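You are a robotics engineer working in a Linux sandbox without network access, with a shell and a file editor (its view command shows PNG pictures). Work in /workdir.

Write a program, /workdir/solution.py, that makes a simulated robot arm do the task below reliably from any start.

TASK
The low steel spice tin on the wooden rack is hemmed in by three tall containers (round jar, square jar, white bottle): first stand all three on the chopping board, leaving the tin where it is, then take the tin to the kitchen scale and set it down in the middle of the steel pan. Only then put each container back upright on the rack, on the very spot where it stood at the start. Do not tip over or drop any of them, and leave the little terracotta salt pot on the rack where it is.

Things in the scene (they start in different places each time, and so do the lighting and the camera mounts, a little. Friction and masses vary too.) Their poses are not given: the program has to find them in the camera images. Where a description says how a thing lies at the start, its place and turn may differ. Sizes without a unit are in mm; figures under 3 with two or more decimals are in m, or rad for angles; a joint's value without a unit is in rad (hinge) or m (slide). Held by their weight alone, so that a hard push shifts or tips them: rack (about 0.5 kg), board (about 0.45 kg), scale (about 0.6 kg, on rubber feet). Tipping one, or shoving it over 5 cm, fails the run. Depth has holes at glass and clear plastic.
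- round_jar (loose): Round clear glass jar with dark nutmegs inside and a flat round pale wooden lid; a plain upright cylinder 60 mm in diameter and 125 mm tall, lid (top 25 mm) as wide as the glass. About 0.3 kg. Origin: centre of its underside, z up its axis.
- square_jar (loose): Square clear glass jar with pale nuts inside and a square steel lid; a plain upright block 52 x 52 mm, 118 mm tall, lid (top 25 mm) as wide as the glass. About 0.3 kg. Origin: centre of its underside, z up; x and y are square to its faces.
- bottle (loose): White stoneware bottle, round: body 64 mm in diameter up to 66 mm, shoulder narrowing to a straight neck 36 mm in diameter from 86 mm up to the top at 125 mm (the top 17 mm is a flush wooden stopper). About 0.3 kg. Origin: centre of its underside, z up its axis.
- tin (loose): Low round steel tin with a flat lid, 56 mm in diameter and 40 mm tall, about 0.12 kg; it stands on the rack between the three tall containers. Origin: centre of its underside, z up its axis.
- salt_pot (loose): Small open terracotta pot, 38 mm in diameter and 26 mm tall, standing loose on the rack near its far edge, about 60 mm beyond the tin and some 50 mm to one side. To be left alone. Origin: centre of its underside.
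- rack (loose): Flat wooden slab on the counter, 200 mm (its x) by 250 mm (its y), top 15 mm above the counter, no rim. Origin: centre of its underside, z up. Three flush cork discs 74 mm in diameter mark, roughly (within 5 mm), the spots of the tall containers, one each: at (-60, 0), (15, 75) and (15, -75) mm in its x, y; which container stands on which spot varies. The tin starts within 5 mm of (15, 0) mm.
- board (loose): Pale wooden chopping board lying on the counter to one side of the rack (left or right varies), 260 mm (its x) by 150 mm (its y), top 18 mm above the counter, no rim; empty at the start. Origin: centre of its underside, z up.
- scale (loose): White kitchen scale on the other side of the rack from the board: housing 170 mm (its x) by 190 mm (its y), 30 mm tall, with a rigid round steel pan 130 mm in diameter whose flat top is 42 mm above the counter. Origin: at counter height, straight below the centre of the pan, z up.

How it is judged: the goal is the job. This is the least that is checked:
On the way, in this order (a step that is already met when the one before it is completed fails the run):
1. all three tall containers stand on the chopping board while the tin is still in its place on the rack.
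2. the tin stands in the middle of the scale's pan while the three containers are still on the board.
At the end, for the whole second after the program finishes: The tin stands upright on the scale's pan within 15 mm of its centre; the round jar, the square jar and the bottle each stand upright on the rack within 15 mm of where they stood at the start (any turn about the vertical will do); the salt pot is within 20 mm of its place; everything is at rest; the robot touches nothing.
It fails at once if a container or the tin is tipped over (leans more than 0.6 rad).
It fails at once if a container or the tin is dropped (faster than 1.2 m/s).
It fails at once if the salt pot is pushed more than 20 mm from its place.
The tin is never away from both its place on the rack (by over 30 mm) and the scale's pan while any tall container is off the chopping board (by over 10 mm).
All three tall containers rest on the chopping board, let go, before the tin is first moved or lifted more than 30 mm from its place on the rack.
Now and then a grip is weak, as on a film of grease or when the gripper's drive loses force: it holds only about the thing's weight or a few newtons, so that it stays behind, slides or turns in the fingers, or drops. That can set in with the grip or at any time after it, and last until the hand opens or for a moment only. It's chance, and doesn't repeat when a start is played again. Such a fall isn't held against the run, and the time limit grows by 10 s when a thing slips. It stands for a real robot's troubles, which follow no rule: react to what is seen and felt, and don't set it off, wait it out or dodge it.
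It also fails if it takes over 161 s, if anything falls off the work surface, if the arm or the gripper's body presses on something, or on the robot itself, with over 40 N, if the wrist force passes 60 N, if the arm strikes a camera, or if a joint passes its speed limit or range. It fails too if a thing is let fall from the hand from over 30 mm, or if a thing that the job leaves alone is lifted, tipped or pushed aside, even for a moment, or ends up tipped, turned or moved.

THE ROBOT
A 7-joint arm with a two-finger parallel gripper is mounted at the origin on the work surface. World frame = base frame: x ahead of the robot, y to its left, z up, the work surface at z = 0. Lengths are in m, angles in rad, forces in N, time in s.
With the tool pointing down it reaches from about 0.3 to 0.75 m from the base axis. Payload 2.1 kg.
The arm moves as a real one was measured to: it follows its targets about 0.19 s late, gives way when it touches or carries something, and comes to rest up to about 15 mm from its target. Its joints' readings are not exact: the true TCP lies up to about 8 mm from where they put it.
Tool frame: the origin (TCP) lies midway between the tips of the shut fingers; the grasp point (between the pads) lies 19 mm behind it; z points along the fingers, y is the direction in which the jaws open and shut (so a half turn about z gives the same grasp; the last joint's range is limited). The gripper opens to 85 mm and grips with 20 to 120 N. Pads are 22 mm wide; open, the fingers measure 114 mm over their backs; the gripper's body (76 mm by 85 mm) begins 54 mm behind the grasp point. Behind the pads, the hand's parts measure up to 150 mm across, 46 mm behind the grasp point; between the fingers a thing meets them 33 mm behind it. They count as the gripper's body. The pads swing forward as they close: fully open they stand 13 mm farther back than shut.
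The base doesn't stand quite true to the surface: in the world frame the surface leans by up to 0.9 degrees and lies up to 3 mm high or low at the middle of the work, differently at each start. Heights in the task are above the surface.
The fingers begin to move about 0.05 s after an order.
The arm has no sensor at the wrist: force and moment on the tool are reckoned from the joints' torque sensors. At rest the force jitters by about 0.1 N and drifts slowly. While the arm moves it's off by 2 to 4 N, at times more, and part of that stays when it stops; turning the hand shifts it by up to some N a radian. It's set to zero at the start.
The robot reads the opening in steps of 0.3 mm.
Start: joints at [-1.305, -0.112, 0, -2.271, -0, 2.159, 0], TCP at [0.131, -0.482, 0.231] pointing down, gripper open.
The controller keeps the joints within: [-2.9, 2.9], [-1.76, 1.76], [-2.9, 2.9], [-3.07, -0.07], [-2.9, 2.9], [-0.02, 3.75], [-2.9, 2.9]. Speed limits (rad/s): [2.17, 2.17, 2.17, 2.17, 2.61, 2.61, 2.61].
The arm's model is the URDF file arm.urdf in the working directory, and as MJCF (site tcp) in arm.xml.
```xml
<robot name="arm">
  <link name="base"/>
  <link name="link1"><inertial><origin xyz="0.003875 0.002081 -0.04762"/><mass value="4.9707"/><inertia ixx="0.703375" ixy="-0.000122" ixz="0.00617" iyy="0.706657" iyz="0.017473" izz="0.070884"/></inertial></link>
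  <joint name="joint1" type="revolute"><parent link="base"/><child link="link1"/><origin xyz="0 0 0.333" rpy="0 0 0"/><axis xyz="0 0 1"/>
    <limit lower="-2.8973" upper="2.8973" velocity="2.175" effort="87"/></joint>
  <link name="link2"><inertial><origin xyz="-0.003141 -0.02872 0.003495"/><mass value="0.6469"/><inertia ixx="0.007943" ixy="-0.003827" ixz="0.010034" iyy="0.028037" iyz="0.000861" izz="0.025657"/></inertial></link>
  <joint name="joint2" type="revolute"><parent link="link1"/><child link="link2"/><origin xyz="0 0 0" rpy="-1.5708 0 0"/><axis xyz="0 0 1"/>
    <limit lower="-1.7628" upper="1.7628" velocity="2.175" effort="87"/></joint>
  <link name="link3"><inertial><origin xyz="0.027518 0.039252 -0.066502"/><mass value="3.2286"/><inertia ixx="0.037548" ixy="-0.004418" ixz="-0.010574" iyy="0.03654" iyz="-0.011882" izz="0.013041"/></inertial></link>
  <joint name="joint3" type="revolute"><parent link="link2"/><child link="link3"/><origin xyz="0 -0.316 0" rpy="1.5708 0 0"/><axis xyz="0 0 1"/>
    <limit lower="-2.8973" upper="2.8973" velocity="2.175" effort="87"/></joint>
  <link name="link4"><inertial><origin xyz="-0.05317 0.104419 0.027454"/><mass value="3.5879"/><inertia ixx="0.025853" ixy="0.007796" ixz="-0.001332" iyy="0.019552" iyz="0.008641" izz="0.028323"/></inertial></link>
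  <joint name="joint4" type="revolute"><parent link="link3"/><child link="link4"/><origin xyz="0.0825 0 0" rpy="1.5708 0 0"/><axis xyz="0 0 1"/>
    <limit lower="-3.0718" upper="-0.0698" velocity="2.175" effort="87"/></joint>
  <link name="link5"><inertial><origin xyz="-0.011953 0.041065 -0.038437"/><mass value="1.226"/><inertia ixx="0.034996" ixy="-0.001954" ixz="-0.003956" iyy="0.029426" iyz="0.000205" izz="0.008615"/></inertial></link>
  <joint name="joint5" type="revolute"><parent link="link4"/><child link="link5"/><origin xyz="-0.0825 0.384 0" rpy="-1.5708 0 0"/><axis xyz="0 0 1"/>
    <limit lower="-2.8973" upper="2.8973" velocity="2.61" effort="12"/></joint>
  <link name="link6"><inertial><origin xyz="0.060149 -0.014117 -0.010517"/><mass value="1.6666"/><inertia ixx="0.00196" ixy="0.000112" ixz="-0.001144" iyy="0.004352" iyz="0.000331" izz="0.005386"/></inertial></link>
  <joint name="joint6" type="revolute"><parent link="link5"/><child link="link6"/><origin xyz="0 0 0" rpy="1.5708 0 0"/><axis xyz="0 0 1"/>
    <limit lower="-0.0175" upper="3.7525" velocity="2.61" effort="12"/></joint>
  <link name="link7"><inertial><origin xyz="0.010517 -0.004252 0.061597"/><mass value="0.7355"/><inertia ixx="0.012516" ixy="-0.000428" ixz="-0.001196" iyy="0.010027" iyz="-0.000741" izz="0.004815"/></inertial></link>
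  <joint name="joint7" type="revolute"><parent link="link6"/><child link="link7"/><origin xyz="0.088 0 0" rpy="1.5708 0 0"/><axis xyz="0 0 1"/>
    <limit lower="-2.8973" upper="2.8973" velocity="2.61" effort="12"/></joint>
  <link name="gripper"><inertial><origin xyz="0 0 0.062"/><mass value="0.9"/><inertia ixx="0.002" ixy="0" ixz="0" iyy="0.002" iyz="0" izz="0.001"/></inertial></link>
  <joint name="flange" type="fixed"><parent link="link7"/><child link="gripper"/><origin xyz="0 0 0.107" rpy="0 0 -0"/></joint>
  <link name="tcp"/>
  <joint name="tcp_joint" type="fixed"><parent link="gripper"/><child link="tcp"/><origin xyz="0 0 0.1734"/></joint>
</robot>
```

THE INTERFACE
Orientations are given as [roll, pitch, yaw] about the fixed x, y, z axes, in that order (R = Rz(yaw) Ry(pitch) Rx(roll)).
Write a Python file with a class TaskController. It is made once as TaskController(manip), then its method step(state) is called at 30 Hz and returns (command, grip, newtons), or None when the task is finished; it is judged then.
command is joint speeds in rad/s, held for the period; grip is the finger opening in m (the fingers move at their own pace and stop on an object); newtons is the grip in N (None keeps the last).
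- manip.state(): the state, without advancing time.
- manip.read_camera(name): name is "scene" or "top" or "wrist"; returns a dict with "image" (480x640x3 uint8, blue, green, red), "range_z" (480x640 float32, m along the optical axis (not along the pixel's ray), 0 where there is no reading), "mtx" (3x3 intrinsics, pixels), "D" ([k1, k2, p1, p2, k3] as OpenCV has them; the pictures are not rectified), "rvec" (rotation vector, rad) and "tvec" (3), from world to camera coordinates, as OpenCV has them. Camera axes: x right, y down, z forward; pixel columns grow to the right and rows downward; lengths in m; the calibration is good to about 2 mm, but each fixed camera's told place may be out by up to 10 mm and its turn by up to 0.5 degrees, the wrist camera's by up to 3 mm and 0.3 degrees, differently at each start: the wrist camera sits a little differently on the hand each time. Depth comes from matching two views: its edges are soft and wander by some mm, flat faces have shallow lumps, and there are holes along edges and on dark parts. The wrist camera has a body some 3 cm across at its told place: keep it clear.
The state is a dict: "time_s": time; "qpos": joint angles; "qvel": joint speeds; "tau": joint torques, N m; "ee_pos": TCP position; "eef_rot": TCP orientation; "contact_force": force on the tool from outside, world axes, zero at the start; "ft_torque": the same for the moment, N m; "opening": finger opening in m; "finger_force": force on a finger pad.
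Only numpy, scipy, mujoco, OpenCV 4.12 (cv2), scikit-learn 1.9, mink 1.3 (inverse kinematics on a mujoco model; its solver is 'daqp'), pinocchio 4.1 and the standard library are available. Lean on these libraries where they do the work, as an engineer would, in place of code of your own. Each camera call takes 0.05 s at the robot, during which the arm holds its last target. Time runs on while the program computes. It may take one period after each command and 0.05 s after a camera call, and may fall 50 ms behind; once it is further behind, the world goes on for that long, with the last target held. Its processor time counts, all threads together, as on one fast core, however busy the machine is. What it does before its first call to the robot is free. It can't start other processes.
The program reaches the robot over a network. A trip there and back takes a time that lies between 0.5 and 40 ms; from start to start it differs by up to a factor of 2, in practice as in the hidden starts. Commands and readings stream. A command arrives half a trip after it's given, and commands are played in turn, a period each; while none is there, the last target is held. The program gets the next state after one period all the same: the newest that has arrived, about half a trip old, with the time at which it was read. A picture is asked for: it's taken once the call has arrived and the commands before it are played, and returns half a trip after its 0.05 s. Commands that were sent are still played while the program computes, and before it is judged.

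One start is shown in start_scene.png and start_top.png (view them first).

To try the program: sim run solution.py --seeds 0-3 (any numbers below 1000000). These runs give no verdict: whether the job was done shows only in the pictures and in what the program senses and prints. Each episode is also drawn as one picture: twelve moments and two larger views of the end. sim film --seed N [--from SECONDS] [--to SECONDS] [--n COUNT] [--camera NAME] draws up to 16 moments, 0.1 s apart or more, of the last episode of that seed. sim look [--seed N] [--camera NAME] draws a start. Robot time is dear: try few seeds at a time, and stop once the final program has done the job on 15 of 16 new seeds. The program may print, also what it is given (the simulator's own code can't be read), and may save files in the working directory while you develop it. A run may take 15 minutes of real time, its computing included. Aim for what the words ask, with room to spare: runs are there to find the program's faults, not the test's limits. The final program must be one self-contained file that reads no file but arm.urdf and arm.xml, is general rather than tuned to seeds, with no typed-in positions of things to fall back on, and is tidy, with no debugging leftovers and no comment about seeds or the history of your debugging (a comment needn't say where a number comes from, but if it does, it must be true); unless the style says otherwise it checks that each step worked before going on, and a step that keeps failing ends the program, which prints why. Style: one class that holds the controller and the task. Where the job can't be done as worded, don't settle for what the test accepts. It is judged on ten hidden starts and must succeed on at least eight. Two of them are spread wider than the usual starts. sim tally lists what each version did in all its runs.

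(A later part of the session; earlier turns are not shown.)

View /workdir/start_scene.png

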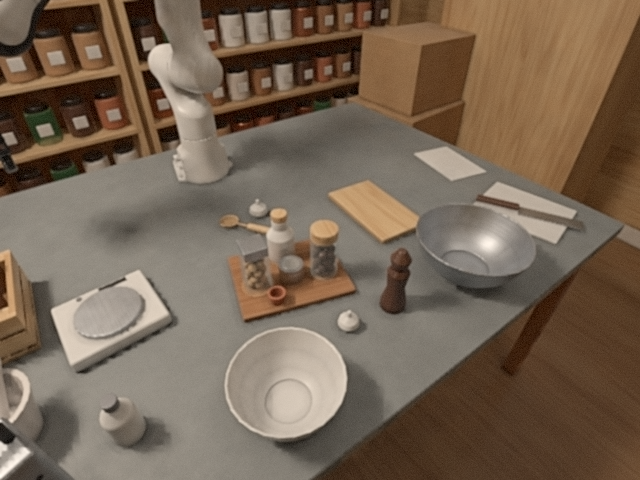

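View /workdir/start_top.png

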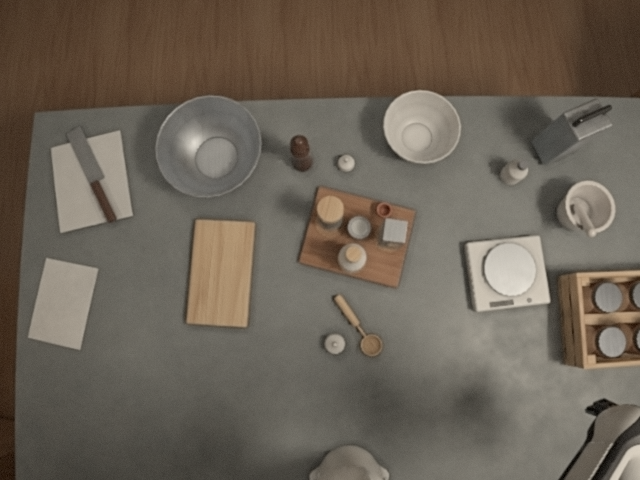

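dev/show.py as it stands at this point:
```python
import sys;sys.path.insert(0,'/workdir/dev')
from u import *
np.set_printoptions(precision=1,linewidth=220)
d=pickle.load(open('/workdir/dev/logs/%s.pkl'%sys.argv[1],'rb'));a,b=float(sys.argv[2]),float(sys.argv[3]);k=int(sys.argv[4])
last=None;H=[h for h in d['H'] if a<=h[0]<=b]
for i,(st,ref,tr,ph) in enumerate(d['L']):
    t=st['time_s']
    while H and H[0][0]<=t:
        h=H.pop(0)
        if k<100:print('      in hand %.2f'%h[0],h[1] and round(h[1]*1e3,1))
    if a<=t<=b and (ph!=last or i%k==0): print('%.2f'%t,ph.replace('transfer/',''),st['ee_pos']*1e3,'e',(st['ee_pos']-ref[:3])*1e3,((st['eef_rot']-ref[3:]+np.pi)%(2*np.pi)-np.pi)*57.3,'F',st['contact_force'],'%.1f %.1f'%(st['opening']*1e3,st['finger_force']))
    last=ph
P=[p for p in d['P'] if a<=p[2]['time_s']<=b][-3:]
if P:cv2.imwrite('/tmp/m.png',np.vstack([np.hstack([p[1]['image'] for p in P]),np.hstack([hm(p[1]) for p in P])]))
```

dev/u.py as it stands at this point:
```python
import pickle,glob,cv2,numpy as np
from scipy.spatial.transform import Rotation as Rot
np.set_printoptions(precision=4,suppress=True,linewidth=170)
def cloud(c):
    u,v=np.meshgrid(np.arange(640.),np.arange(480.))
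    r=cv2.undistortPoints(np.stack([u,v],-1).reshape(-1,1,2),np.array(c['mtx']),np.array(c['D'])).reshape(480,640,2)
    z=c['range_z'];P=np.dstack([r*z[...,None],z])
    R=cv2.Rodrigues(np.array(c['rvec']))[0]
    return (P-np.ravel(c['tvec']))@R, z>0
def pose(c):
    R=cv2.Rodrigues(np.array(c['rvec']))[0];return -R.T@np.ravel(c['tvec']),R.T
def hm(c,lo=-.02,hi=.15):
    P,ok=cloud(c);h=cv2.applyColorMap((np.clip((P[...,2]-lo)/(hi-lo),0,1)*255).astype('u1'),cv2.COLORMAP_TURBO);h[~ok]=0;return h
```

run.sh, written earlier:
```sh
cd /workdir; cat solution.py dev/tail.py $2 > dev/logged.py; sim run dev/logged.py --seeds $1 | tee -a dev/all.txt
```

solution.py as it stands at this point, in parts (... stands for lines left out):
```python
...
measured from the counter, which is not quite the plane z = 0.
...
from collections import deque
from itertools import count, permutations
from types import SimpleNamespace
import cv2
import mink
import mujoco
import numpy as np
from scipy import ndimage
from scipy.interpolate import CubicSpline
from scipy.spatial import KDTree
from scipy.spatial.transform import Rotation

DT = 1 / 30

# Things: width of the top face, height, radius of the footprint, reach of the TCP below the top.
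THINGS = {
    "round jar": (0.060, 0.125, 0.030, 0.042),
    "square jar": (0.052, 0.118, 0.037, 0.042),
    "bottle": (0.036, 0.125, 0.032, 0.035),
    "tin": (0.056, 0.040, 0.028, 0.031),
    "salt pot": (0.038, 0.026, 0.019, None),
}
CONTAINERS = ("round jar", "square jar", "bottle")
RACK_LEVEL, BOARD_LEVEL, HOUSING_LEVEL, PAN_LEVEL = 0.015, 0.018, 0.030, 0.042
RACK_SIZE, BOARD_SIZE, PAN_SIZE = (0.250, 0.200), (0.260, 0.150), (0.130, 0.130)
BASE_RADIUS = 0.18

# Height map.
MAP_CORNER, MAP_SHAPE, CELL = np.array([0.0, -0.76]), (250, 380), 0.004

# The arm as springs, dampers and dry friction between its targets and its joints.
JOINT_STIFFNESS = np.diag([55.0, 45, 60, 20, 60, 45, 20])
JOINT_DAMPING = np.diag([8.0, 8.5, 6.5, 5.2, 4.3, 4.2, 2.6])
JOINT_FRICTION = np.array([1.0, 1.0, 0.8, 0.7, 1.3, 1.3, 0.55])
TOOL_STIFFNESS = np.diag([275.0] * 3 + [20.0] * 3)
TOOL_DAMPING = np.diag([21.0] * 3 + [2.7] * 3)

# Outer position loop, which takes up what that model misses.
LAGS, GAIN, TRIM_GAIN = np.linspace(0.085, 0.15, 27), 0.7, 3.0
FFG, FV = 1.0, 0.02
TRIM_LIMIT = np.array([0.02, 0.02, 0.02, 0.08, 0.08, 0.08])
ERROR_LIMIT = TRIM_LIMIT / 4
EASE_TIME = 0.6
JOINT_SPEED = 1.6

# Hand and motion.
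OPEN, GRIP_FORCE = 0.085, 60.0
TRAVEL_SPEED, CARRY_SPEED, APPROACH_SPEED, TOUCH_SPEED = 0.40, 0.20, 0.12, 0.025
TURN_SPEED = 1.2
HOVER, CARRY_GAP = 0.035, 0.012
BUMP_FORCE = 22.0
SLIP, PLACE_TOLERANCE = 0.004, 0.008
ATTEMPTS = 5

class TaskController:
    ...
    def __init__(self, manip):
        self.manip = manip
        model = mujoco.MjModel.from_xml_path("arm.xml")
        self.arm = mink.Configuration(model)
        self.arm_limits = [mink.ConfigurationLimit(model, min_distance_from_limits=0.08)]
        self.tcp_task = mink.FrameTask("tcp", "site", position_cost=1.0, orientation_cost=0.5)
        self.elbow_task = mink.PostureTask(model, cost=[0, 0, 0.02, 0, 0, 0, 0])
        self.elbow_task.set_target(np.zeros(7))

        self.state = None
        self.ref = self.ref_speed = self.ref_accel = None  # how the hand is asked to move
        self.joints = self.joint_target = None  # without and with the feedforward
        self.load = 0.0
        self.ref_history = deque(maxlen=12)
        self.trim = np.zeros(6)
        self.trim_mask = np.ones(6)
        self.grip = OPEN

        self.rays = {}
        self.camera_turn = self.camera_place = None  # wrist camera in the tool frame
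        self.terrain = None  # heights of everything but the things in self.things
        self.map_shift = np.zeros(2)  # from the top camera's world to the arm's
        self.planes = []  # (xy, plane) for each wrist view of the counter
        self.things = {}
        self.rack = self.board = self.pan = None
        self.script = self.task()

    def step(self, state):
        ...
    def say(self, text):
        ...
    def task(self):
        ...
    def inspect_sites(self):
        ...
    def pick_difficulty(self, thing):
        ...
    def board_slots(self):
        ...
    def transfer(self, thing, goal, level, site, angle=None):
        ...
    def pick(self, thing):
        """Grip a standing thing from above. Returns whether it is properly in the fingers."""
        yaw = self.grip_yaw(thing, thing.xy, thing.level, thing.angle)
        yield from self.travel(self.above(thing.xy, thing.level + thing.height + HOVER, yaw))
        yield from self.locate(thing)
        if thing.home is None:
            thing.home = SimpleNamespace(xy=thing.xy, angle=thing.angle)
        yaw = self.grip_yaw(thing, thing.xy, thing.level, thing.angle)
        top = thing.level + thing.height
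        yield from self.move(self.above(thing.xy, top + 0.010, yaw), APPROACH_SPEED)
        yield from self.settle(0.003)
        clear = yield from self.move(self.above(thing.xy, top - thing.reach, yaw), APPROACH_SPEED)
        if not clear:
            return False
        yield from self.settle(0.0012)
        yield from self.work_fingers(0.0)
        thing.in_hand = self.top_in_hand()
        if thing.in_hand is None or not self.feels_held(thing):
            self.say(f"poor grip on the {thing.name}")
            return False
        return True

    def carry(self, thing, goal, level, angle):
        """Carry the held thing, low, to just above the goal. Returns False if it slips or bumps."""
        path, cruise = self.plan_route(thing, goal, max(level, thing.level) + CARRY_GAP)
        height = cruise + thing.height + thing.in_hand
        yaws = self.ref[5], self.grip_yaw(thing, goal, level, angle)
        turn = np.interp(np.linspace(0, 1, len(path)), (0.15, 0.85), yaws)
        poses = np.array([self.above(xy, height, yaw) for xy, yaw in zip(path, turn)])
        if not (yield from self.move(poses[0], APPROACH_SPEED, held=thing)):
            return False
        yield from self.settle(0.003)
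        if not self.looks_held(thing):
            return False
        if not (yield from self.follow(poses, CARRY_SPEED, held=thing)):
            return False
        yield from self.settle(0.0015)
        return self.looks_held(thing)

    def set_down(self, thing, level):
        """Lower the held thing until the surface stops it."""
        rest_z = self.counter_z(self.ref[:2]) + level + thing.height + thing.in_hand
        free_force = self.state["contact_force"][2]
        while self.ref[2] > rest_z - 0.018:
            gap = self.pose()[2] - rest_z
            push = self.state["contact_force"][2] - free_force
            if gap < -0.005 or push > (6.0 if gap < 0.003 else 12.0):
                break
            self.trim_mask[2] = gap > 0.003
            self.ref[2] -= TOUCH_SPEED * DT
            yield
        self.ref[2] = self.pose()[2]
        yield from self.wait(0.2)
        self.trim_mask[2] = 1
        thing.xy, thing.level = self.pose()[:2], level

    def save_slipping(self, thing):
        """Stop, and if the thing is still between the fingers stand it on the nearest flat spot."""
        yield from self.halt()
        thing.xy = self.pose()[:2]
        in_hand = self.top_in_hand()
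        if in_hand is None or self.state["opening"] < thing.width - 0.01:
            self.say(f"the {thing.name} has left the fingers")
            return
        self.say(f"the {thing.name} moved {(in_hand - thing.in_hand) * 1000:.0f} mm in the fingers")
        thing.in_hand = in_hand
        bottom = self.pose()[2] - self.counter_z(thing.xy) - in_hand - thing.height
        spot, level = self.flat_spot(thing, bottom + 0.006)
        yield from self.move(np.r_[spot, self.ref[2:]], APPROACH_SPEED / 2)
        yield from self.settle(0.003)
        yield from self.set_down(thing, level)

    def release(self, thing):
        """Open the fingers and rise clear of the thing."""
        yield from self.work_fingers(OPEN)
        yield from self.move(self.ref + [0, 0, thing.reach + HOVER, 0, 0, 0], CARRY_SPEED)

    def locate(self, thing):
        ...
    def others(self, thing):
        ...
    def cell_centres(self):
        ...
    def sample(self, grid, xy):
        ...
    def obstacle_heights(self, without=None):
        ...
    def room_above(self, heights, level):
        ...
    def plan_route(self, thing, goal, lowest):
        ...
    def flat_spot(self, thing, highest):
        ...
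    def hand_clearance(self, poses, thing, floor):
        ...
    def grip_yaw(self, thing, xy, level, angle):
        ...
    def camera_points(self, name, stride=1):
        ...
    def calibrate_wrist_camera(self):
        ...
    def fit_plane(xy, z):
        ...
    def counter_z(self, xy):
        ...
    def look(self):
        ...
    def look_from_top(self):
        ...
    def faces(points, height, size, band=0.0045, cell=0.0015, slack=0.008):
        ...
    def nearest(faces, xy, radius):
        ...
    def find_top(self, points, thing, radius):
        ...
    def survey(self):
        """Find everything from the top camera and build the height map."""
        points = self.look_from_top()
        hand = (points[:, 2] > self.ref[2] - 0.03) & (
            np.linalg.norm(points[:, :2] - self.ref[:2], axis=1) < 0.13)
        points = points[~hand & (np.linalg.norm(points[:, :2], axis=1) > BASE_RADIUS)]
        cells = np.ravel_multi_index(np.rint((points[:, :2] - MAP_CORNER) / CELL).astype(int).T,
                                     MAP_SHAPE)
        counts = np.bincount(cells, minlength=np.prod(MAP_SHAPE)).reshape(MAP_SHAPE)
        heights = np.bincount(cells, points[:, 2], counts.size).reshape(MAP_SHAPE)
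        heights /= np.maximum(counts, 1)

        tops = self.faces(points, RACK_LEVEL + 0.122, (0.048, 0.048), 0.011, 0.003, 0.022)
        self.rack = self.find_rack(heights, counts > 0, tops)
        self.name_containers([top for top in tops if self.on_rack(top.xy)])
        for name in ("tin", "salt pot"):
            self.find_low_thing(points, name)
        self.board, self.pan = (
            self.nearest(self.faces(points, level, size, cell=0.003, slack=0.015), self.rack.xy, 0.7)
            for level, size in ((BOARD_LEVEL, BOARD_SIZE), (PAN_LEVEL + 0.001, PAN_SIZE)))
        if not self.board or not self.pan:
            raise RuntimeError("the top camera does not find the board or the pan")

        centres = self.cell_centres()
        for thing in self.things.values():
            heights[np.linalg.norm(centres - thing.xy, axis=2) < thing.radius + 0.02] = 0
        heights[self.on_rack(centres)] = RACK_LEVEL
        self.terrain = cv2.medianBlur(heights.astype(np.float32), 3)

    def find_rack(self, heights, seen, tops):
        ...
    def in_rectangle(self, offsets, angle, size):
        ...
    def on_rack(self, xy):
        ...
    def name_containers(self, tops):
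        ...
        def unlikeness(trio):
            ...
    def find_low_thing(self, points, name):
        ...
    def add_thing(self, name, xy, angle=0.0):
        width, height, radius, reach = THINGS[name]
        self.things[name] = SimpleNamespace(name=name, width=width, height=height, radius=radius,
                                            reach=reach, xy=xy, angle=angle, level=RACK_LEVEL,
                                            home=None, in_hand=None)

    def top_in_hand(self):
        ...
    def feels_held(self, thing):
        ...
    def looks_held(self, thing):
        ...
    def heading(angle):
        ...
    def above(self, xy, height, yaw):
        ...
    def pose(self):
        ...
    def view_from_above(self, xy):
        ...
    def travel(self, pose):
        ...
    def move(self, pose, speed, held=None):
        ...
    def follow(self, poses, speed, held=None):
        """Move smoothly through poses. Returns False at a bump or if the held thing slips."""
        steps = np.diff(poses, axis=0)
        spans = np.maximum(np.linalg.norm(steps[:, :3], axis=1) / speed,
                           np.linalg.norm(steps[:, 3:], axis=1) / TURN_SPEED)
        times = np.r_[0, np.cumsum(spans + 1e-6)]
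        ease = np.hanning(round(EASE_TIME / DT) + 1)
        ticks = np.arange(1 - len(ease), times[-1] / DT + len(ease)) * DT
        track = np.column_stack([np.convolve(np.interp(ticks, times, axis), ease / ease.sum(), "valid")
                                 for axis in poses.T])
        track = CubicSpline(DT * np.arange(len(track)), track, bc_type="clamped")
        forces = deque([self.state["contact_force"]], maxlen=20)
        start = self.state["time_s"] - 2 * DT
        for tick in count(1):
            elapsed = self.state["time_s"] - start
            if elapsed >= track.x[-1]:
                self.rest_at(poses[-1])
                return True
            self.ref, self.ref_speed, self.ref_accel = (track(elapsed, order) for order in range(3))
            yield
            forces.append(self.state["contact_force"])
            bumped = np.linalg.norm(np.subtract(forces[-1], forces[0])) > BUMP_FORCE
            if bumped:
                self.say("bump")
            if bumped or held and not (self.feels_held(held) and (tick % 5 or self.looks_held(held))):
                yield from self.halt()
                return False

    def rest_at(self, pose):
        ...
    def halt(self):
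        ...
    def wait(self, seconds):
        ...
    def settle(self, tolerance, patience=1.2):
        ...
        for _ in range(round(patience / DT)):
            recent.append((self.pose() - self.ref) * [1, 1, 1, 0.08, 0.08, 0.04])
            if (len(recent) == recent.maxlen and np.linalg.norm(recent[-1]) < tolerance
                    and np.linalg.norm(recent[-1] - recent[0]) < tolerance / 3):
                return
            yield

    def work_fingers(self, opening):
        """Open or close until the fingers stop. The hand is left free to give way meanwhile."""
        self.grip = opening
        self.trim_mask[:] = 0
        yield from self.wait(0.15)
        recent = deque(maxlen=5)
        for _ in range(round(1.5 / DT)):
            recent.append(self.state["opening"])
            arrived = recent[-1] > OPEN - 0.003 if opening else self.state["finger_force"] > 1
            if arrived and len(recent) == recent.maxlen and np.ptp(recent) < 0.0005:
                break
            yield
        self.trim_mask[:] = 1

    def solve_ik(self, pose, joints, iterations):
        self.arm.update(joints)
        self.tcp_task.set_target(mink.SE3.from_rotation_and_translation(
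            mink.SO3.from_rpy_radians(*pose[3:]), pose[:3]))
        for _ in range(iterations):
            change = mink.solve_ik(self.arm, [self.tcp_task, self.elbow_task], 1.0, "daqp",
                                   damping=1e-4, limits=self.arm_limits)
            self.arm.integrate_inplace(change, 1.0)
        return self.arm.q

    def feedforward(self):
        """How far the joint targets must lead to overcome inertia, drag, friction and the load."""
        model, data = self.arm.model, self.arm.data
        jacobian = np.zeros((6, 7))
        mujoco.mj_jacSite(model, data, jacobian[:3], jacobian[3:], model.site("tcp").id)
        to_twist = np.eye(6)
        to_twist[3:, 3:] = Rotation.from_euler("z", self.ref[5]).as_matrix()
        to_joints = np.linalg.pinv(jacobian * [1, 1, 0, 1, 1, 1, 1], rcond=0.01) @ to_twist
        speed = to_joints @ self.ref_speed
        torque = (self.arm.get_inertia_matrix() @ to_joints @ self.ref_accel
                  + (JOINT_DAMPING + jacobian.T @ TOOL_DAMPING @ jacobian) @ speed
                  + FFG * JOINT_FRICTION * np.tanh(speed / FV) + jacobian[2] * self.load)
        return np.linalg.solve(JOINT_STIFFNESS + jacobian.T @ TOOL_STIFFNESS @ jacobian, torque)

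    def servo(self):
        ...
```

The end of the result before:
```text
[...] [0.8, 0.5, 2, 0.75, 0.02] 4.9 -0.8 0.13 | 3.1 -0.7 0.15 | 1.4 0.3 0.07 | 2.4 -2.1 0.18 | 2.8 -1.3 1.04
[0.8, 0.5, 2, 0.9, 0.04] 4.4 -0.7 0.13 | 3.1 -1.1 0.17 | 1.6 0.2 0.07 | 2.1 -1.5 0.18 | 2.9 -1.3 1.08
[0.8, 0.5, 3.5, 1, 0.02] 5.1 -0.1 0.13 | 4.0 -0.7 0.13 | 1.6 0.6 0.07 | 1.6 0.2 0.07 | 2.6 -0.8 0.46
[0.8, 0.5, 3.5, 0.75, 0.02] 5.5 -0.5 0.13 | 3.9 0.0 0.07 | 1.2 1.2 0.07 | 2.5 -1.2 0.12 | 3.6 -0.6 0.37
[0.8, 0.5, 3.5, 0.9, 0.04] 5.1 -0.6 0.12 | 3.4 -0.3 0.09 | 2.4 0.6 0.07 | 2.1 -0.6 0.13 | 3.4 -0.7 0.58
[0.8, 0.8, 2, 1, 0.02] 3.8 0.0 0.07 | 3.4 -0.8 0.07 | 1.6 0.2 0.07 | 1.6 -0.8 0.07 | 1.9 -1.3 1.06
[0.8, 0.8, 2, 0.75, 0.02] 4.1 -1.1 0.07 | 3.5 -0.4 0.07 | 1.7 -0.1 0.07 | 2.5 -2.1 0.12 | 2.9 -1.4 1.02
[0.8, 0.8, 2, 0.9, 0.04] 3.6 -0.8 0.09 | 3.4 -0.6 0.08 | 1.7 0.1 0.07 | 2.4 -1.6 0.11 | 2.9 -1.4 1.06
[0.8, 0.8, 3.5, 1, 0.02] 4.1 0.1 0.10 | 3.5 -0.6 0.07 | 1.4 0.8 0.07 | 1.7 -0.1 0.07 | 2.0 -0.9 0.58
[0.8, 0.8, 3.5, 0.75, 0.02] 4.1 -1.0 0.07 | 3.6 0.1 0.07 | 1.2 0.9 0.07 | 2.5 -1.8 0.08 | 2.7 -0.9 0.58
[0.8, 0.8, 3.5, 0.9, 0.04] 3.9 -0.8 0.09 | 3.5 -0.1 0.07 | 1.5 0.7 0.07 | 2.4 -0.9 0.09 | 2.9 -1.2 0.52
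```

```bash
cd /workdir; python - <<'E'
s=open('solution.py').read()
def rep(a,b):
    global s
    assert s.count(a)==1,a
    s=s.replace(a,b)
rep("0.7, 3.0\nFFG, FV = 1.0, 0.02\n","0.7, 3.5\n")
rep("FFG * JOINT_FRICTION * np.tanh(speed / FV)","JOINT_FRICTION * np.tanh(speed / 0.025)")
rep("[1.0, 1.0, 0.8, 0.7, 1.3, 1.3, 0.55]","[0.9, 0.9, 0.7, 0.6, 1.1, 1.15, 0.5]")
rep("radius of the footprint, reach of the TCP below the top.","footprint radius, TCP's reach below the top, weight.")
rep("0.030, 0.042),","0.030, 0.042, 3.0),");rep("0.037, 0.042),","0.037, 0.042, 3.0),");rep("0.035),\n    \"tin","0.035, 3.0),\n    \"tin");rep("0.031),","0.031, 1.2),");rep("0.019, None),","0.019, None, None),")
rep("width, height, radius, reach = THINGS[name]","width, height, radius, reach, weight = THINGS[name]")
rep("""reach=reach, xy=xy, angle=angle, level=RACK_LEVEL,
                                            home=None""","""reach=reach, weight=weight, xy=xy, angle=angle,
                                            level=RACK_LEVEL, home=None""")
rep("0.40, 0.20, 0.12, 0.025","0.40, 0.15, 0.12, 0.018")
rep("        self.board, self.pan = (\n","        points = points[~self.on_rack(points[:, :2])]\n        self.board, self.pan = (\n")
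rep("        if not (yield from self.move(poses[0], APPROACH_SPEED, held=thing)):","        self.load = thing.weight\n        if not (yield from self.move(poses[0], APPROACH_SPEED, held=thing)):")
a=s.index('        free_force = ');b=s.index('        thing.xy, thing.level = self.pose()')
s=s[:a]+'''        if self.ref[2] > rest_z + 2 * CARRY_GAP:
            yield from self.move(np.r_[self.ref[:2], rest_z + CARRY_GAP, self.ref[3:]],
                                 APPROACH_SPEED)
        free_force = self.state["contact_force"][2]
        self.ref_speed[2] = -TOUCH_SPEED
        while self.ref[2] > rest_z - 0.015:
            gap = self.pose()[2] - rest_z
            push = self.state["contact_force"][2] - free_force
            if gap < -0.005 or push > (6.0 if gap < 0.003 else 12.0):
                break
            self.trim_mask[2] = gap > 0.003
            self.ref[2] -= TOUCH_SPEED * DT
            yield
        self.rest_at(np.r_[self.ref[:2], self.pose()[2], self.ref[3:]])
        self.load = 0.0
        yield from self.wait(0.2)
'''+s[b:]
rep("        yield from self.halt()\n        thing.xy = self.pose()[:2]","        thing.xy = self.pose()[:2]")
rep("        yield from self.work_fingers(OPEN)\n","        self.load = 0.0\n        yield from self.work_fingers(thing, closing=False)\n")
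rep("self.work_fingers(0.0)","self.work_fingers(thing, closing=True)")
a=s.index('    def work_fingers');b=s.index('    def solve_ik')
s=s[:a]+'''    def work_fingers(self, thing, closing):
        """Close on a thing or let it go, slowly near its sides, the hand being free to give way."""
        self.trim_mask[:] = 0
        near = thing.width + np.arange(-0.004, 0.012 if closing else 0.006, FINGER_SPEED * DT)
        if closing:
            self.grip = near[-1]
            yield from self.wait((OPEN - self.grip) / 0.15)
        for opening in near[::-1] if closing else near:
            self.grip = opening
            yield
        self.grip = 0.0 if closing else OPEN
        recent = deque(maxlen=5)
        for _ in range(round(1.0 / DT)):
            recent.append(self.state["opening"])
            if not closing and recent[-1] > OPEN - 0.003:
                break
            if closing and len(recent) == recent.maxlen and np.ptp(recent) < 0.0005:
                break
            yield
        self.trim_mask[:] = 1

'''+s[b:]
rep("OPEN, GRIP_FORCE = 0.085, 60.0","OPEN, GRIP_FORCE, FINGER_SPEED = 0.085, 60.0, 0.05")
open('solution.py','w').write(s)
E
time bash dev/run.sh 1-4
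```

```text
seed 1: ran (90.54 s, 1.11 s of it while the program computed)
  peaks (forces smoothed over 0.04 s; joint_speed as a share of its limit): {'wrist_N': 6.38, 'joint_speed': 0.78}
  printed:
    [ 16.7 s] bottle stands on the board, 0.9 mm from its spot
    [ 28.5 s] square jar stands on the board, 1.7 mm from its spot
    [ 41.4 s] round jar stands on the board, 0.8 mm from its spot
    [ 52.2 s] tin stands on the pan, 1.7 mm from its spot
    [ 65.0 s] round jar stands on the rack, 1.4 mm from its spot
    [ 77.3 s] square jar stands on the rack, 3.4 mm from its spot
    [ 89.1 s] bottle stands on the rack, 1.7 mm from its spot
    [ 89.1 s] done
    LOG 762e7
seed 2: ran (87.24 s, 1.02 s of it while the program computed)
  peaks (forces smoothed over 0.04 s; joint_speed as a share of its limit): {'wrist_N': 6.59, 'joint_speed': 0.72}
  printed:
    [ 16.3 s] round jar stands on the board, 0.6 mm from its spot
    [ 27.6 s] square jar stands on the board, 1.2 mm from its spot
    [ 39.8 s] bottle stands on the board, 0.9 mm from its spot
    [ 51.4 s] tin stands on the pan, 3.0 mm from its spot
    [ 63.6 s] bottle stands on the rack, 2.6 mm from its spot
    [ 74.8 s] square jar stands on the rack, 2.7 mm from its spot
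    [ 85.8 s] round jar stands on the rack, 2.5 mm from its spot
    [ 85.8 s] done
    LOG 08e54
seed 3: ran (91.8 s, 1.02 s of it while the program computed)
  peaks (forces smoothed over 0.04 s; joint_speed as a share of its limit): {'wrist_N': 7.48, 'joint_speed': 0.75}
  printed:
    [ 17.4 s] round jar stands on the board, 2.5 mm from its spot
    [ 29.2 s] bottle stands on the board, 1.2 mm from its spot
    [ 41.5 s] square jar stands on the board, 2.4 mm from its spot
    [ 52.7 s] tin stands on the pan, 1.9 mm from its spot
    [ 65.4 s] square jar stands on the rack, 2.5 mm from its spot
    [ 77.0 s] bottle stands on the rack, 1.8 mm from its spot
    [ 90.4 s] round jar stands on the rack, 2.5 mm from its spot
    [ 90.4 s] done
    LOG 0877c
seed 4: ran (90.53 s, 1.19 s of it while the program computed)
  peaks (forces smoothed over 0.04 s; joint_speed as a share of its limit): {'wrist_N': 6.9, 'joint_speed': 0.79}
  printed:
    [ 16.6 s] square jar stands on the board, 1.4 mm from its spot
    [ 28.3 s] round jar stands on the board, 1.4 mm from its spot
    [ 41.8 s] bottle stands on the board, 1.2 mm from its spot
    [ 53.0 s] tin stands on the pan, 1.4 mm from its spot
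    [ 65.8 s] bottle stands on the rack, 0.6 mm from its spot
    [ 78.0 s] round jar stands on the rack, 0.8 mm from its spot
    [ 89.1 s] square jar stands on the rack, 1.2 mm from its spot
    [ 89.1 s] done
    LOG 86140
seed 1 drawn, picture: /workdir/pics/film_11_1.png
seed 2 drawn, picture: /workdir/pics/film_11_2.png
seed 3 drawn, picture: /workdir/pics/film_11_3.png
seed 4 drawn, picture: /workdir/pics/film_11_4.png
4 run

real	3m20.640s
user	0m0.034s
sys	0m0.012s
```

```bash
cd /workdir; python dev/show.py 0877c 6 17.5 4 | cut -c1-150; cat > /tmp/c.py <<'E'
import sys;sys.path.insert(0,'/workdir/dev')
from u import *
# overlay of the first and the last wrist views of the rack, seen from above
out=[]
for id in sys.argv[1:]:
    d=pickle.load(open('dev/logs/%s.pkl'%id,'rb'));sp=d['things']['salt pot'].xy;res=[]
    for n,c,st in d['P']:
        if n!='wrist' or st['time_s']<1:continue
        P,ok=cloud(c);p=P[ok];pl=min(d['planes'],key=lambda a:np.linalg.norm(a[0]-pose(c)[0][:2]))[1];h=p[:,2]-p[:,:2]@pl[:2]-pl[2]
        q=p[(abs(h-.039)<.004)&(np.linalg.norm(p[:,:2]-sp,axis=1)<.027)]
        if len(q)>80:
            (x,y),r=cv2.minEnclosingCircle(((q[:,:2]-sp)*1e3).astype('f4'))
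            if 17<r<20.5:res.append('%.0fs(%.1f,%.1f)'%(st['time_s'],x,y))
    print(id,d['shift']*1e3,' '.join(res))
E
python /tmp/c.py 762e7 08e54 0877c 86140
```

View /workdir/pics/film_11_3.png

```text
6.10 pick/travel/follow [536.9 194.  272.4] e [-8.  33.9 10.5] [0.  0.3 1.2] F [-2.   0.5 -1.1] 84.9 0.0
6.23 pick/travel/follow [546.7 142.1 259.8] e [-8.6 32.8 10.8] [-0.  -0.   1.3] F [-3.4 -0.3  1.5] 84.9 0.0
6.37 pick/travel/follow [554.8  94.2 245.3] e [-10.7  35.6   9.1] [0.  0.1 1.4] F [-3.3  1.3 -0.8] 84.9 0.0
6.50 pick/travel/follow [565.1  45.9 231.5] e [-10.7  38.    8.2] [0.  0.1 1.4] F [-2.6  1.6 -0.9] 84.9 0.0
6.63 pick/travel/follow [576.7  -4.4 219.3] e [-9.4 38.4  8.8] [0.  0.1 1.3] F [-2.6  1.8 -1.4] 84.9 0.0
6.77 pick/travel/follow [587.9 -55.3 207.9] e [-8.4 38.2 10.3] [0.  0.  1.3] F [-2.1  0.7 -0.6] 84.9 0.0
6.90 pick/travel/follow [ 598.3 -105.4  195.5] e [-7.4 34.2  9.5] [0.  0.  1.2] F [-2.6  0.6 -0.8] 84.9 0.0
7.03 pick/travel/follow [ 607.1 -147.   184.2] e [-4.6 22.1  5.7] [0.  0.1 0.9] F [-2.4 -1.5 -1.2] 84.9 0.0
7.17 pick/travel/follow [ 614.  -169.8  178.9] e [0.4 8.9 2.8] [-0.1 -0.1  0.4] F [-1.9 -0.9 -1.5] 84.9 0.0
7.30 pick/travel/follow [ 615.3 -176.1  177.2] e [1.6 3.3 1.3] [-0.1 -0.1  0.1] F [-2.8  0.2 -1.7] 84.9 0.0
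7.33 pick/locate/settle [ 615.2 -176.5  177. ] e [1.4 2.8 1.1] [-0.1 -0.1  0. ] F [-2.6  0.2 -1.2] 84.9 0.0
7.46 pick/move/follow [ 614.8 -177.6  176.9] e [1.1 1.7 1.1] [-0.1 -0.1 -0.1] F [-2.8  0.6 -1.7] 84.9 0.0
7.49 pick/move/follow [ 614.7 -178.   176.9] e [1.  1.4 1.1] [-0.1 -0.1 -0.1] F [-2.6  0.  -1.8] 84.9 0.0
7.62 pick/move/follow [ 614.3 -178.9  176.6] e [0.8 0.1 2.9] [-0.1 -0.1 -0.2] F [-1.6 -0.1 -1.1] 84.9 0.0
7.76 pick/move/follow [ 612.2 -178.3  171.7] e [-0.4 -0.7  5.4] [ 0.1  0.2 -0.2] F [-1.8 -0.2  0.2] 84.9 0.0
7.89 pick/move/follow [ 611.1 -177.7  161.1] e [-0.3 -1.9  4.8] [ 0.1  0.2 -0.2] F [-2.2 -1.4 -0.3] 84.9 0.0
8.03 pick/move/follow [ 611.1 -176.4  151.9] e [ 0.4 -1.6  1.2] [-0.  -0.  -0.1] F [-2.1 -0.8  0.6] 84.9 0.0
8.16 pick/move/follow [ 610.8 -175.4  149.7] e [ 0.3 -0.8 -0. ] [-0. -0. -0.] F [-2.2 -1.6 -0.1] 84.9 0.0
8.22 pick/settle [ 610.8 -175.4  149.7] e [ 0.3 -0.8 -0. ] [-0. -0.  0.] F [-2.4 -1.8 -0.3] 84.9 0.0
8.29 pick/move/follow [ 610.8 -175.4  149.7] e [ 0.3 -0.8 -0. ] [-0. -0.  0.] F [-2.3 -1.7 -0.1] 84.9 0.0
8.43 pick/move/follow [ 610.8 -175.4  149.7] e [ 0.3 -0.8  1.2] [-0. -0.  0.] F [-2.3 -1.9 -0.1] 84.9 0.0
8.56 pick/move/follow [ 610.2 -175.2  147.9] e [-0.3 -0.6  5.8] [0.  0.1 0. ] F [-1.8 -1.1  0. ] 84.9 0.0
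8.69 pick/move/follow [ 609.6 -175.   138.9] e [-1.  -0.4  9.4] [0.  0.1 0. ] F [-2.5 -0.6  1.1] 84.9 0.0
8.82 pick/move/follow [ 609.7 -174.8  124.4] e [-0.8 -0.2 10.1] [-0.  0.  0.] F [-2.  -0.3 -0.4] 84.9 0.0
8.96 pick/move/follow [ 610.3 -174.7  110.4] e [-0.2 -0.2  7.4] [-0.  -0.1  0. ] F [-1.9 -0.5 -0.4] 84.9 0.0
9.09 pick/move/follow [ 610.9 -174.8  101.7] e [ 0.3 -0.2  3.4] [-0.  -0.1  0.1] F [-2.6 -0.2 -0.8] 84.9 0.0
9.22 pick/move/follow [ 610.6 -174.7   98.8] e [ 0.1 -0.2  1.1] [-0.   0.   0.1] F [-2.8 -0.7  0.1] 84.9 0.0
9.32 pick/settle [ 610.6 -174.7   98.7] e [ 0.1 -0.2  1. ] [0.  0.  0.1] F [-3.2 -0.5  0.2] 84.9 0.0
9.36 pick/settle [ 610.6 -174.7   98.7] e [ 0.1 -0.2  1. ] [0.  0.  0.1] F [-3.1 -0.6  0.4] 84.9 0.0
9.39 pick/work_fingers/wait [ 610.6 -174.7   98.7] e [ 0.1 -0.2  1. ] [0.  0.  0.1] F [-3.1 -0.8  0.1] 84.9 0.0
9.49 pick/work_fingers [ 610.6 -174.7   98.7] e [ 0.1 -0.2  1. ] [0.  0.  0.1] F [-3.1 -0.7 -0. ] 79.6 0.0
9.62 pick/work_fingers [ 610.6 -174.7   98.7] e [ 0.1 -0.2  1. ] [0.  0.  0.1] F [-2.7 -0.7  0.3] 68.4 0.0
9.76 pick/work_fingers [ 610.7 -174.3   98.7] e [0.2 0.2 1. ] [0.  0.  0.1] F [-3.2 -0.4  0.6] 61.7 0.3
9.89 pick/work_fingers [ 611.1 -174.    99.2] e [0.6 0.6 1.5] [-0.  -0.   0.1] F [-2.7 -0.6  0.6] 58.7 64.8
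      in hand 10.01 -40.5
10.01 carry/move/follow [ 611.1 -174.    99.2] e [0.6 0.5 1.5] [-0.  -0.   0.1] F [-2.4 -0.7  0.1] 58.7 64.8
10.07 carry/move/follow [ 611.1 -174.    99.2] e [0.6 0.6 1.2] [-0.  -0.   0.1] F [-2.4 -0.5  0. ] 58.7 64.8
      in hand 10.22 -40.6
10.26 carry/move/follow [ 611.4 -174.1   99.8] e [ 0.8  0.5 -3.4] [-0.  -0.1  0.1] F [-2.9 -1.5 -4.3] 58.7 64.7
      in hand 10.45 -40.6
10.45 carry/move/follow [ 612.5 -174.4  106.4] e [ 2.   0.1 -6. ] [-0.2 -0.3  0.1] F [-3.9 -0.1 -5.7] 58.7 64.7
10.58 carry/move/follow [ 612.  -174.3  111.8] e [ 1.4  0.3 -2.6] [-0.1 -0.2  0.1] F [-2.4  0.3 -5.5] 58.7 64.7
      in hand 10.67 -40.6
10.73 carry/settle [ 611.8 -174.2  113.1] e [ 1.2  0.4 -1.4] [-0.1 -0.2  0.1] F [-2.2 -0.5 -6.8] 58.7 64.7
10.77 carry/settle [ 611.8 -174.2  113.1] e [ 1.2  0.4 -1.4] [-0.1 -0.2  0.1] F [-1.8 -0.7 -5.9] 58.7 64.7
      in hand 10.86 -40.6
10.86 carry/follow [ 611.8 -174.2  113.1] e [ 1.2  0.4 -1.4] [-0.1 -0.2  0.1] F [-1.8 -0.6 -5.7] 58.7 64.7
10.96 carry/follow [ 611.8 -174.2  113.1] e [ 1.9  0.8 -1.4] [-0.1 -0.2  0.1] F [-2.2 -0.4 -5.7] 58.7 64.7
      in hand 11.07 -40.6
11.14 carry/follow [ 609.4 -176.7  113.6] e [ 7.5  4.6 -0.7] [-0.1 -0.2 -0.1] F [-0.7  0.  -5.2] 58.7 64.7
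      in hand 11.29 -40.5
11.32 carry/follow [ 594.1 -188.3  114.7] e [9.3 9.6 0.6] [ 0.2  0.3 -0.2] F [-0.1  0.5 -5.6] 58.7 64.7
      in hand 11.52 -40.6
11.52 carry/follow [ 575.6 -208.2  114.6] e [ 7.5 12.9  0.7] [ 0.1  0.1 -0. ] F [-1.1  0.9 -4.8] 58.7 64.7
11.65 carry/follow [ 564.6 -223.8  113.5] e [ 6.  14.8 -0.3] [0.1 0.1 0. ] F [-0.9  1.8 -4. ] 58.7 64.7
      in hand 11.73 -40.6
11.83 carry/follow [ 552.7 -248.6  113.2] e [ 4.1 15.5 -0.2] [ 0.2  0.2 -0. ] F [-2.   1.1 -5. ] 58.7 64.7
      in hand 11.95 -40.5
12.02 carry/follow [ 545.  -275.5  114.8] e [ 3.3 15.1  2.3] [-0.1 -0.1 -0. ] F [-3.1  0.3 -4.2] 58.7 64.7
      in hand 12.18 -40.6
12.21 carry/follow [ 540.2 -303.6  114.1] e [ 1.9 15.4  2.4] [-0.1 -0.2  0. ] F [-2.9  0.9 -3.9] 58.7 64.7
      in hand 12.39 -40.6
12.39 carry/follow [ 537.8 -329.8  111.5] e [-0.9 16.6 -0.2] [0. 0. 0.] F [-2.1  0.9 -3.1] 58.7 64.8
12.53 carry/follow [ 538.9 -349.8  111.3] e [-2.7 16.2 -0.7] [ 0. -0.  0.] F [-2.8  2.8 -4.6] 58.7 64.8
      in hand 12.61 -40.5
12.71 carry/follow [ 544. -377.  113.] e [-5.2 15.3  0.3] [-0. -0. -0.] F [-3.5  0.  -4.7] 58.7 64.8
      in hand 12.83 -40.5
12.90 carry/follow [ 553.7 -403.4  114.1] e [-8.1 14.5  0.6] [ 0. -0.  0.] F [-2.8  0.4 -5. ] 58.7 64.8
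      in hand 13.05 -40.5
13.08 carry/follow [ 566.9 -425.6  114.1] e [-11.1  14.3  -0.2] [0.1 0.1 0. ] F [-3.8  1.  -4.9] 58.7 64.7
      in hand 13.27 -40.6
13.27 carry/follow [ 584.  -445.7  115.1] e [-13.7  13.   -0.2] [ 0.1  0.  -0. ] F [-4.8  0.2 -5.4] 58.7 64.7
13.40 carry/follow [ 598.4 -458.1  116.2] e [-12.9  11.1   0.4] [-0.  -0.  -0.1] F [-3.4  0.1 -4.8] 58.7 64.7
      in hand 13.49 -40.6
13.59 carry/follow [ 615.2 -470.9  118.5] e [-5.8  4.8  2.2] [-0.  -0.1 -0.1] F [-2.  -1.  -6.1] 58.7 64.8
      in hand 13.71 -40.5
13.78 carry/follow [ 620.7 -475.1  117. ] e [-1.   1.   0.6] [-0.2 -0.2 -0.1] F [-3.8 -0.1 -2.9] 58.7 64.7
13.81 carry/settle [ 620.9 -475.3  116.3] e [-0.8  0.8  0. ] [-0.2 -0.2 -0.1] F [-3.2 -0.  -2.6] 58.7 64.7
13.91 carry/settle [ 620.8 -475.2  114.7] e [-0.9  0.9 -1.6] [-0.1 -0.1 -0.1] F [-3.1  0.1 -3.2] 58.7 64.7
14.04 carry/settle [ 621.2 -475.5  114.7] e [-0.6  0.7 -1.6] [-0.1 -0.1 -0.1] F [-3.   0.5 -3.3] 58.7 64.7
14.18 carry/settle [ 622.  -476.1  116.7] e [0.2 0.  0.4] [-0.2 -0.2 -0.1] F [-3.   0.9 -4.5] 58.7 64.7
14.31 carry/settle [ 621.9 -476.1  117.8] e [0.2 0.1 1.5] [-0.1 -0.1 -0.1] F [-2.7  0.4 -5.2] 58.7 64.7
      in hand 14.39 -40.6
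14.39 set_down [ 621.9 -476.   117.4] e [0.2 0.1 1.7] [-0.1 -0.1 -0.1] F [-2.4 -0.4 -4.7] 58.7 64.7
14.49 set_down [ 621.8 -476.   116. ] e [0.  0.2 2.1] [-0.  -0.1 -0.1] F [-2.4  0.  -4.1] 58.7 64.7
14.62 set_down [ 620.9 -475.3  112.2] e [-0.8  0.8  0.7] [ 0.2  0.1 -0.1] F [-3.5 -0.7 -4.2] 58.7 64.7
14.76 set_down [ 620.1 -474.7  108.5] e [-1.7  1.5 -0.6] [ 0.4  0.3 -0.1] F [-3.5 -0.3 -3.6] 58.7 64.8
14.89 set_down [ 619.8 -474.5  107. ] e [-1.9  1.7  0.3] [ 0.5  0.4 -0.1] F [-2.9 -0.7 -3.3] 58.7 64.8
15.03 set_down [ 620.9 -475.3  106.7] e [-0.8  0.8  2.4] [ 0.2  0.2 -0.1] F [-3.8 -1.  -4. ] 58.7 64.7
15.16 set_down [ 621.9 -476.   104.9] e [0.1 0.1 3. ] [ 0.1  0.  -0.1] F [-2.8 -1.  -3. ] 58.7 64.7
15.29 set_down [ 622.1 -476.2  102.1] e [ 0.4 -0.   2.6] [ 0.1  0.  -0.1] F [-2.1  1.2  1.2] 58.7 65.2
15.43 set_down [ 622.4 -476.3  102.1] e [ 0.6 -0.1  5. ] [ 0.  -0.  -0.1] F [-2.9 -0.1 -0.1] 58.7 64.9
15.56 set_down/wait [ 622.5 -476.4  102. ] e [ 0.8 -0.2  0. ] [ 0.  -0.  -0.1] F [-3.1  0.   1.4] 58.7 65.0
15.69 set_down/wait [ 622.6 -476.5  102. ] e [ 0.9 -0.3 -0.1] [-0.  -0.  -0.1] F [-3.1  0.6  2.7] 58.7 65.1
15.76 release/work_fingers [ 622.6 -476.5  102. ] e [ 0.9 -0.3 -0.1] [-0.  -0.  -0.1] F [-2.9  0.5  2.7] 58.7 65.1
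15.82 release/work_fingers [ 622.6 -476.5  102. ] e [ 0.9 -0.3 -0.1] [-0.  -0.  -0.1] F [-2.9  0.4  2.8] 58.7 65.1
15.96 release/work_fingers [ 622.6 -476.4  101.7] e [ 0.8 -0.3 -0.4] [ 0.  -0.  -0.1] F [-1.9 -0.8  0.6] 61.9 0.0
16.09 release/work_fingers [ 622.5 -476.4  101.6] e [ 0.8 -0.3 -0.5] [ 0.  -0.  -0.1] F [-2. -1.  0.] 74.8 0.0
16.16 release/move/follow [ 622.5 -476.4  101.6] e [ 0.8 -0.3 -0.5] [ 0.  -0.  -0.1] F [-2.1 -1.   0.3] 83.3 0.0
16.23 release/move/follow [ 622.5 -476.4  101.6] e [ 0.8 -0.3 -0.8] [ 0.  -0.  -0.1] F [-2.3 -1.1  0.5] 84.9 0.0
16.36 release/move/follow [ 622.6 -476.5  101.8] e [ 0.9 -0.3 -4.6] [-0. -0. -0.] F [-2.4 -1.1 -0.3] 84.9 0.0
16.49 release/move/follow [ 624.3 -477.8  107.6] e [  2.6  -1.6 -11. ] [-0.3 -0.3  0. ] F [-2.8 -1.  -3.8] 84.9 0.0
16.62 release/move/follow [ 624.1 -477.6  121.8] e [  2.4  -1.5 -15.2] [-0.3 -0.3  0. ] F [-2.7 -0.9 -3.8] 84.9 0.0
16.76 release/move/follow [ 622.2 -476.1  140.8] e [  0.5  -0.  -15.7] [-0.  -0.   0.1] F [-3.9 -0.9 -3.4] 84.9 0.0
16.89 release/move/follow [ 621.7 -475.8  159. ] e [ -0.1   0.4 -12.3] [0.1 0.  0.1] F [-2.6 -0.4 -2.4] 84.9 0.0
17.02 release/move/follow [ 621.9 -475.9  170.9] e [ 0.1  0.2 -7. ] [0.  0.  0.1] F [-1.4 -0.6 -2. ] 84.9 0.0
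17.16 release/move/follow [ 622.  -476.1  175.3] e [ 0.3  0.1 -3.8] [ 0.  -0.   0.1] F [-1.1 -0.1 -1.9] 84.9 0.0
17.23 locate/settle [ 622.3 -476.2  175.7] e [ 0.5 -0.1 -3.3] [-0.  -0.1  0.1] F [-1.   0.4 -2.1] 84.9 0.0
17.35 pick/travel/follow [ 622.3 -476.3  175.8] e [ 0.6 -0.2 -3.2] [-0.  -0.1  0.1] F [-1.1  0.6 -2.2] 84.9 0.0
762e7 [ 16.1279 -21.0356] 31s(3.4,0.6) 41s(-8.1,-5.8) 65s(3.9,1.5)
08e54 [  0.4547 -13.5028] 29s(-0.1,5.4) 64s(0.6,4.9) 75s(-0.8,7.9)
0877c [ 4.4142 -7.5062] 31s(2.4,7.5) 42s(-6.9,4.0) 55s(-7.4,6.4) 65s(3.6,7.6)
86140 [ 16.2121 -10.4969] 2s(-12.9,0.1) 4s(-2.2,-0.8) 18s(-2.1,5.7) 30s(-2.6,1.0)
```

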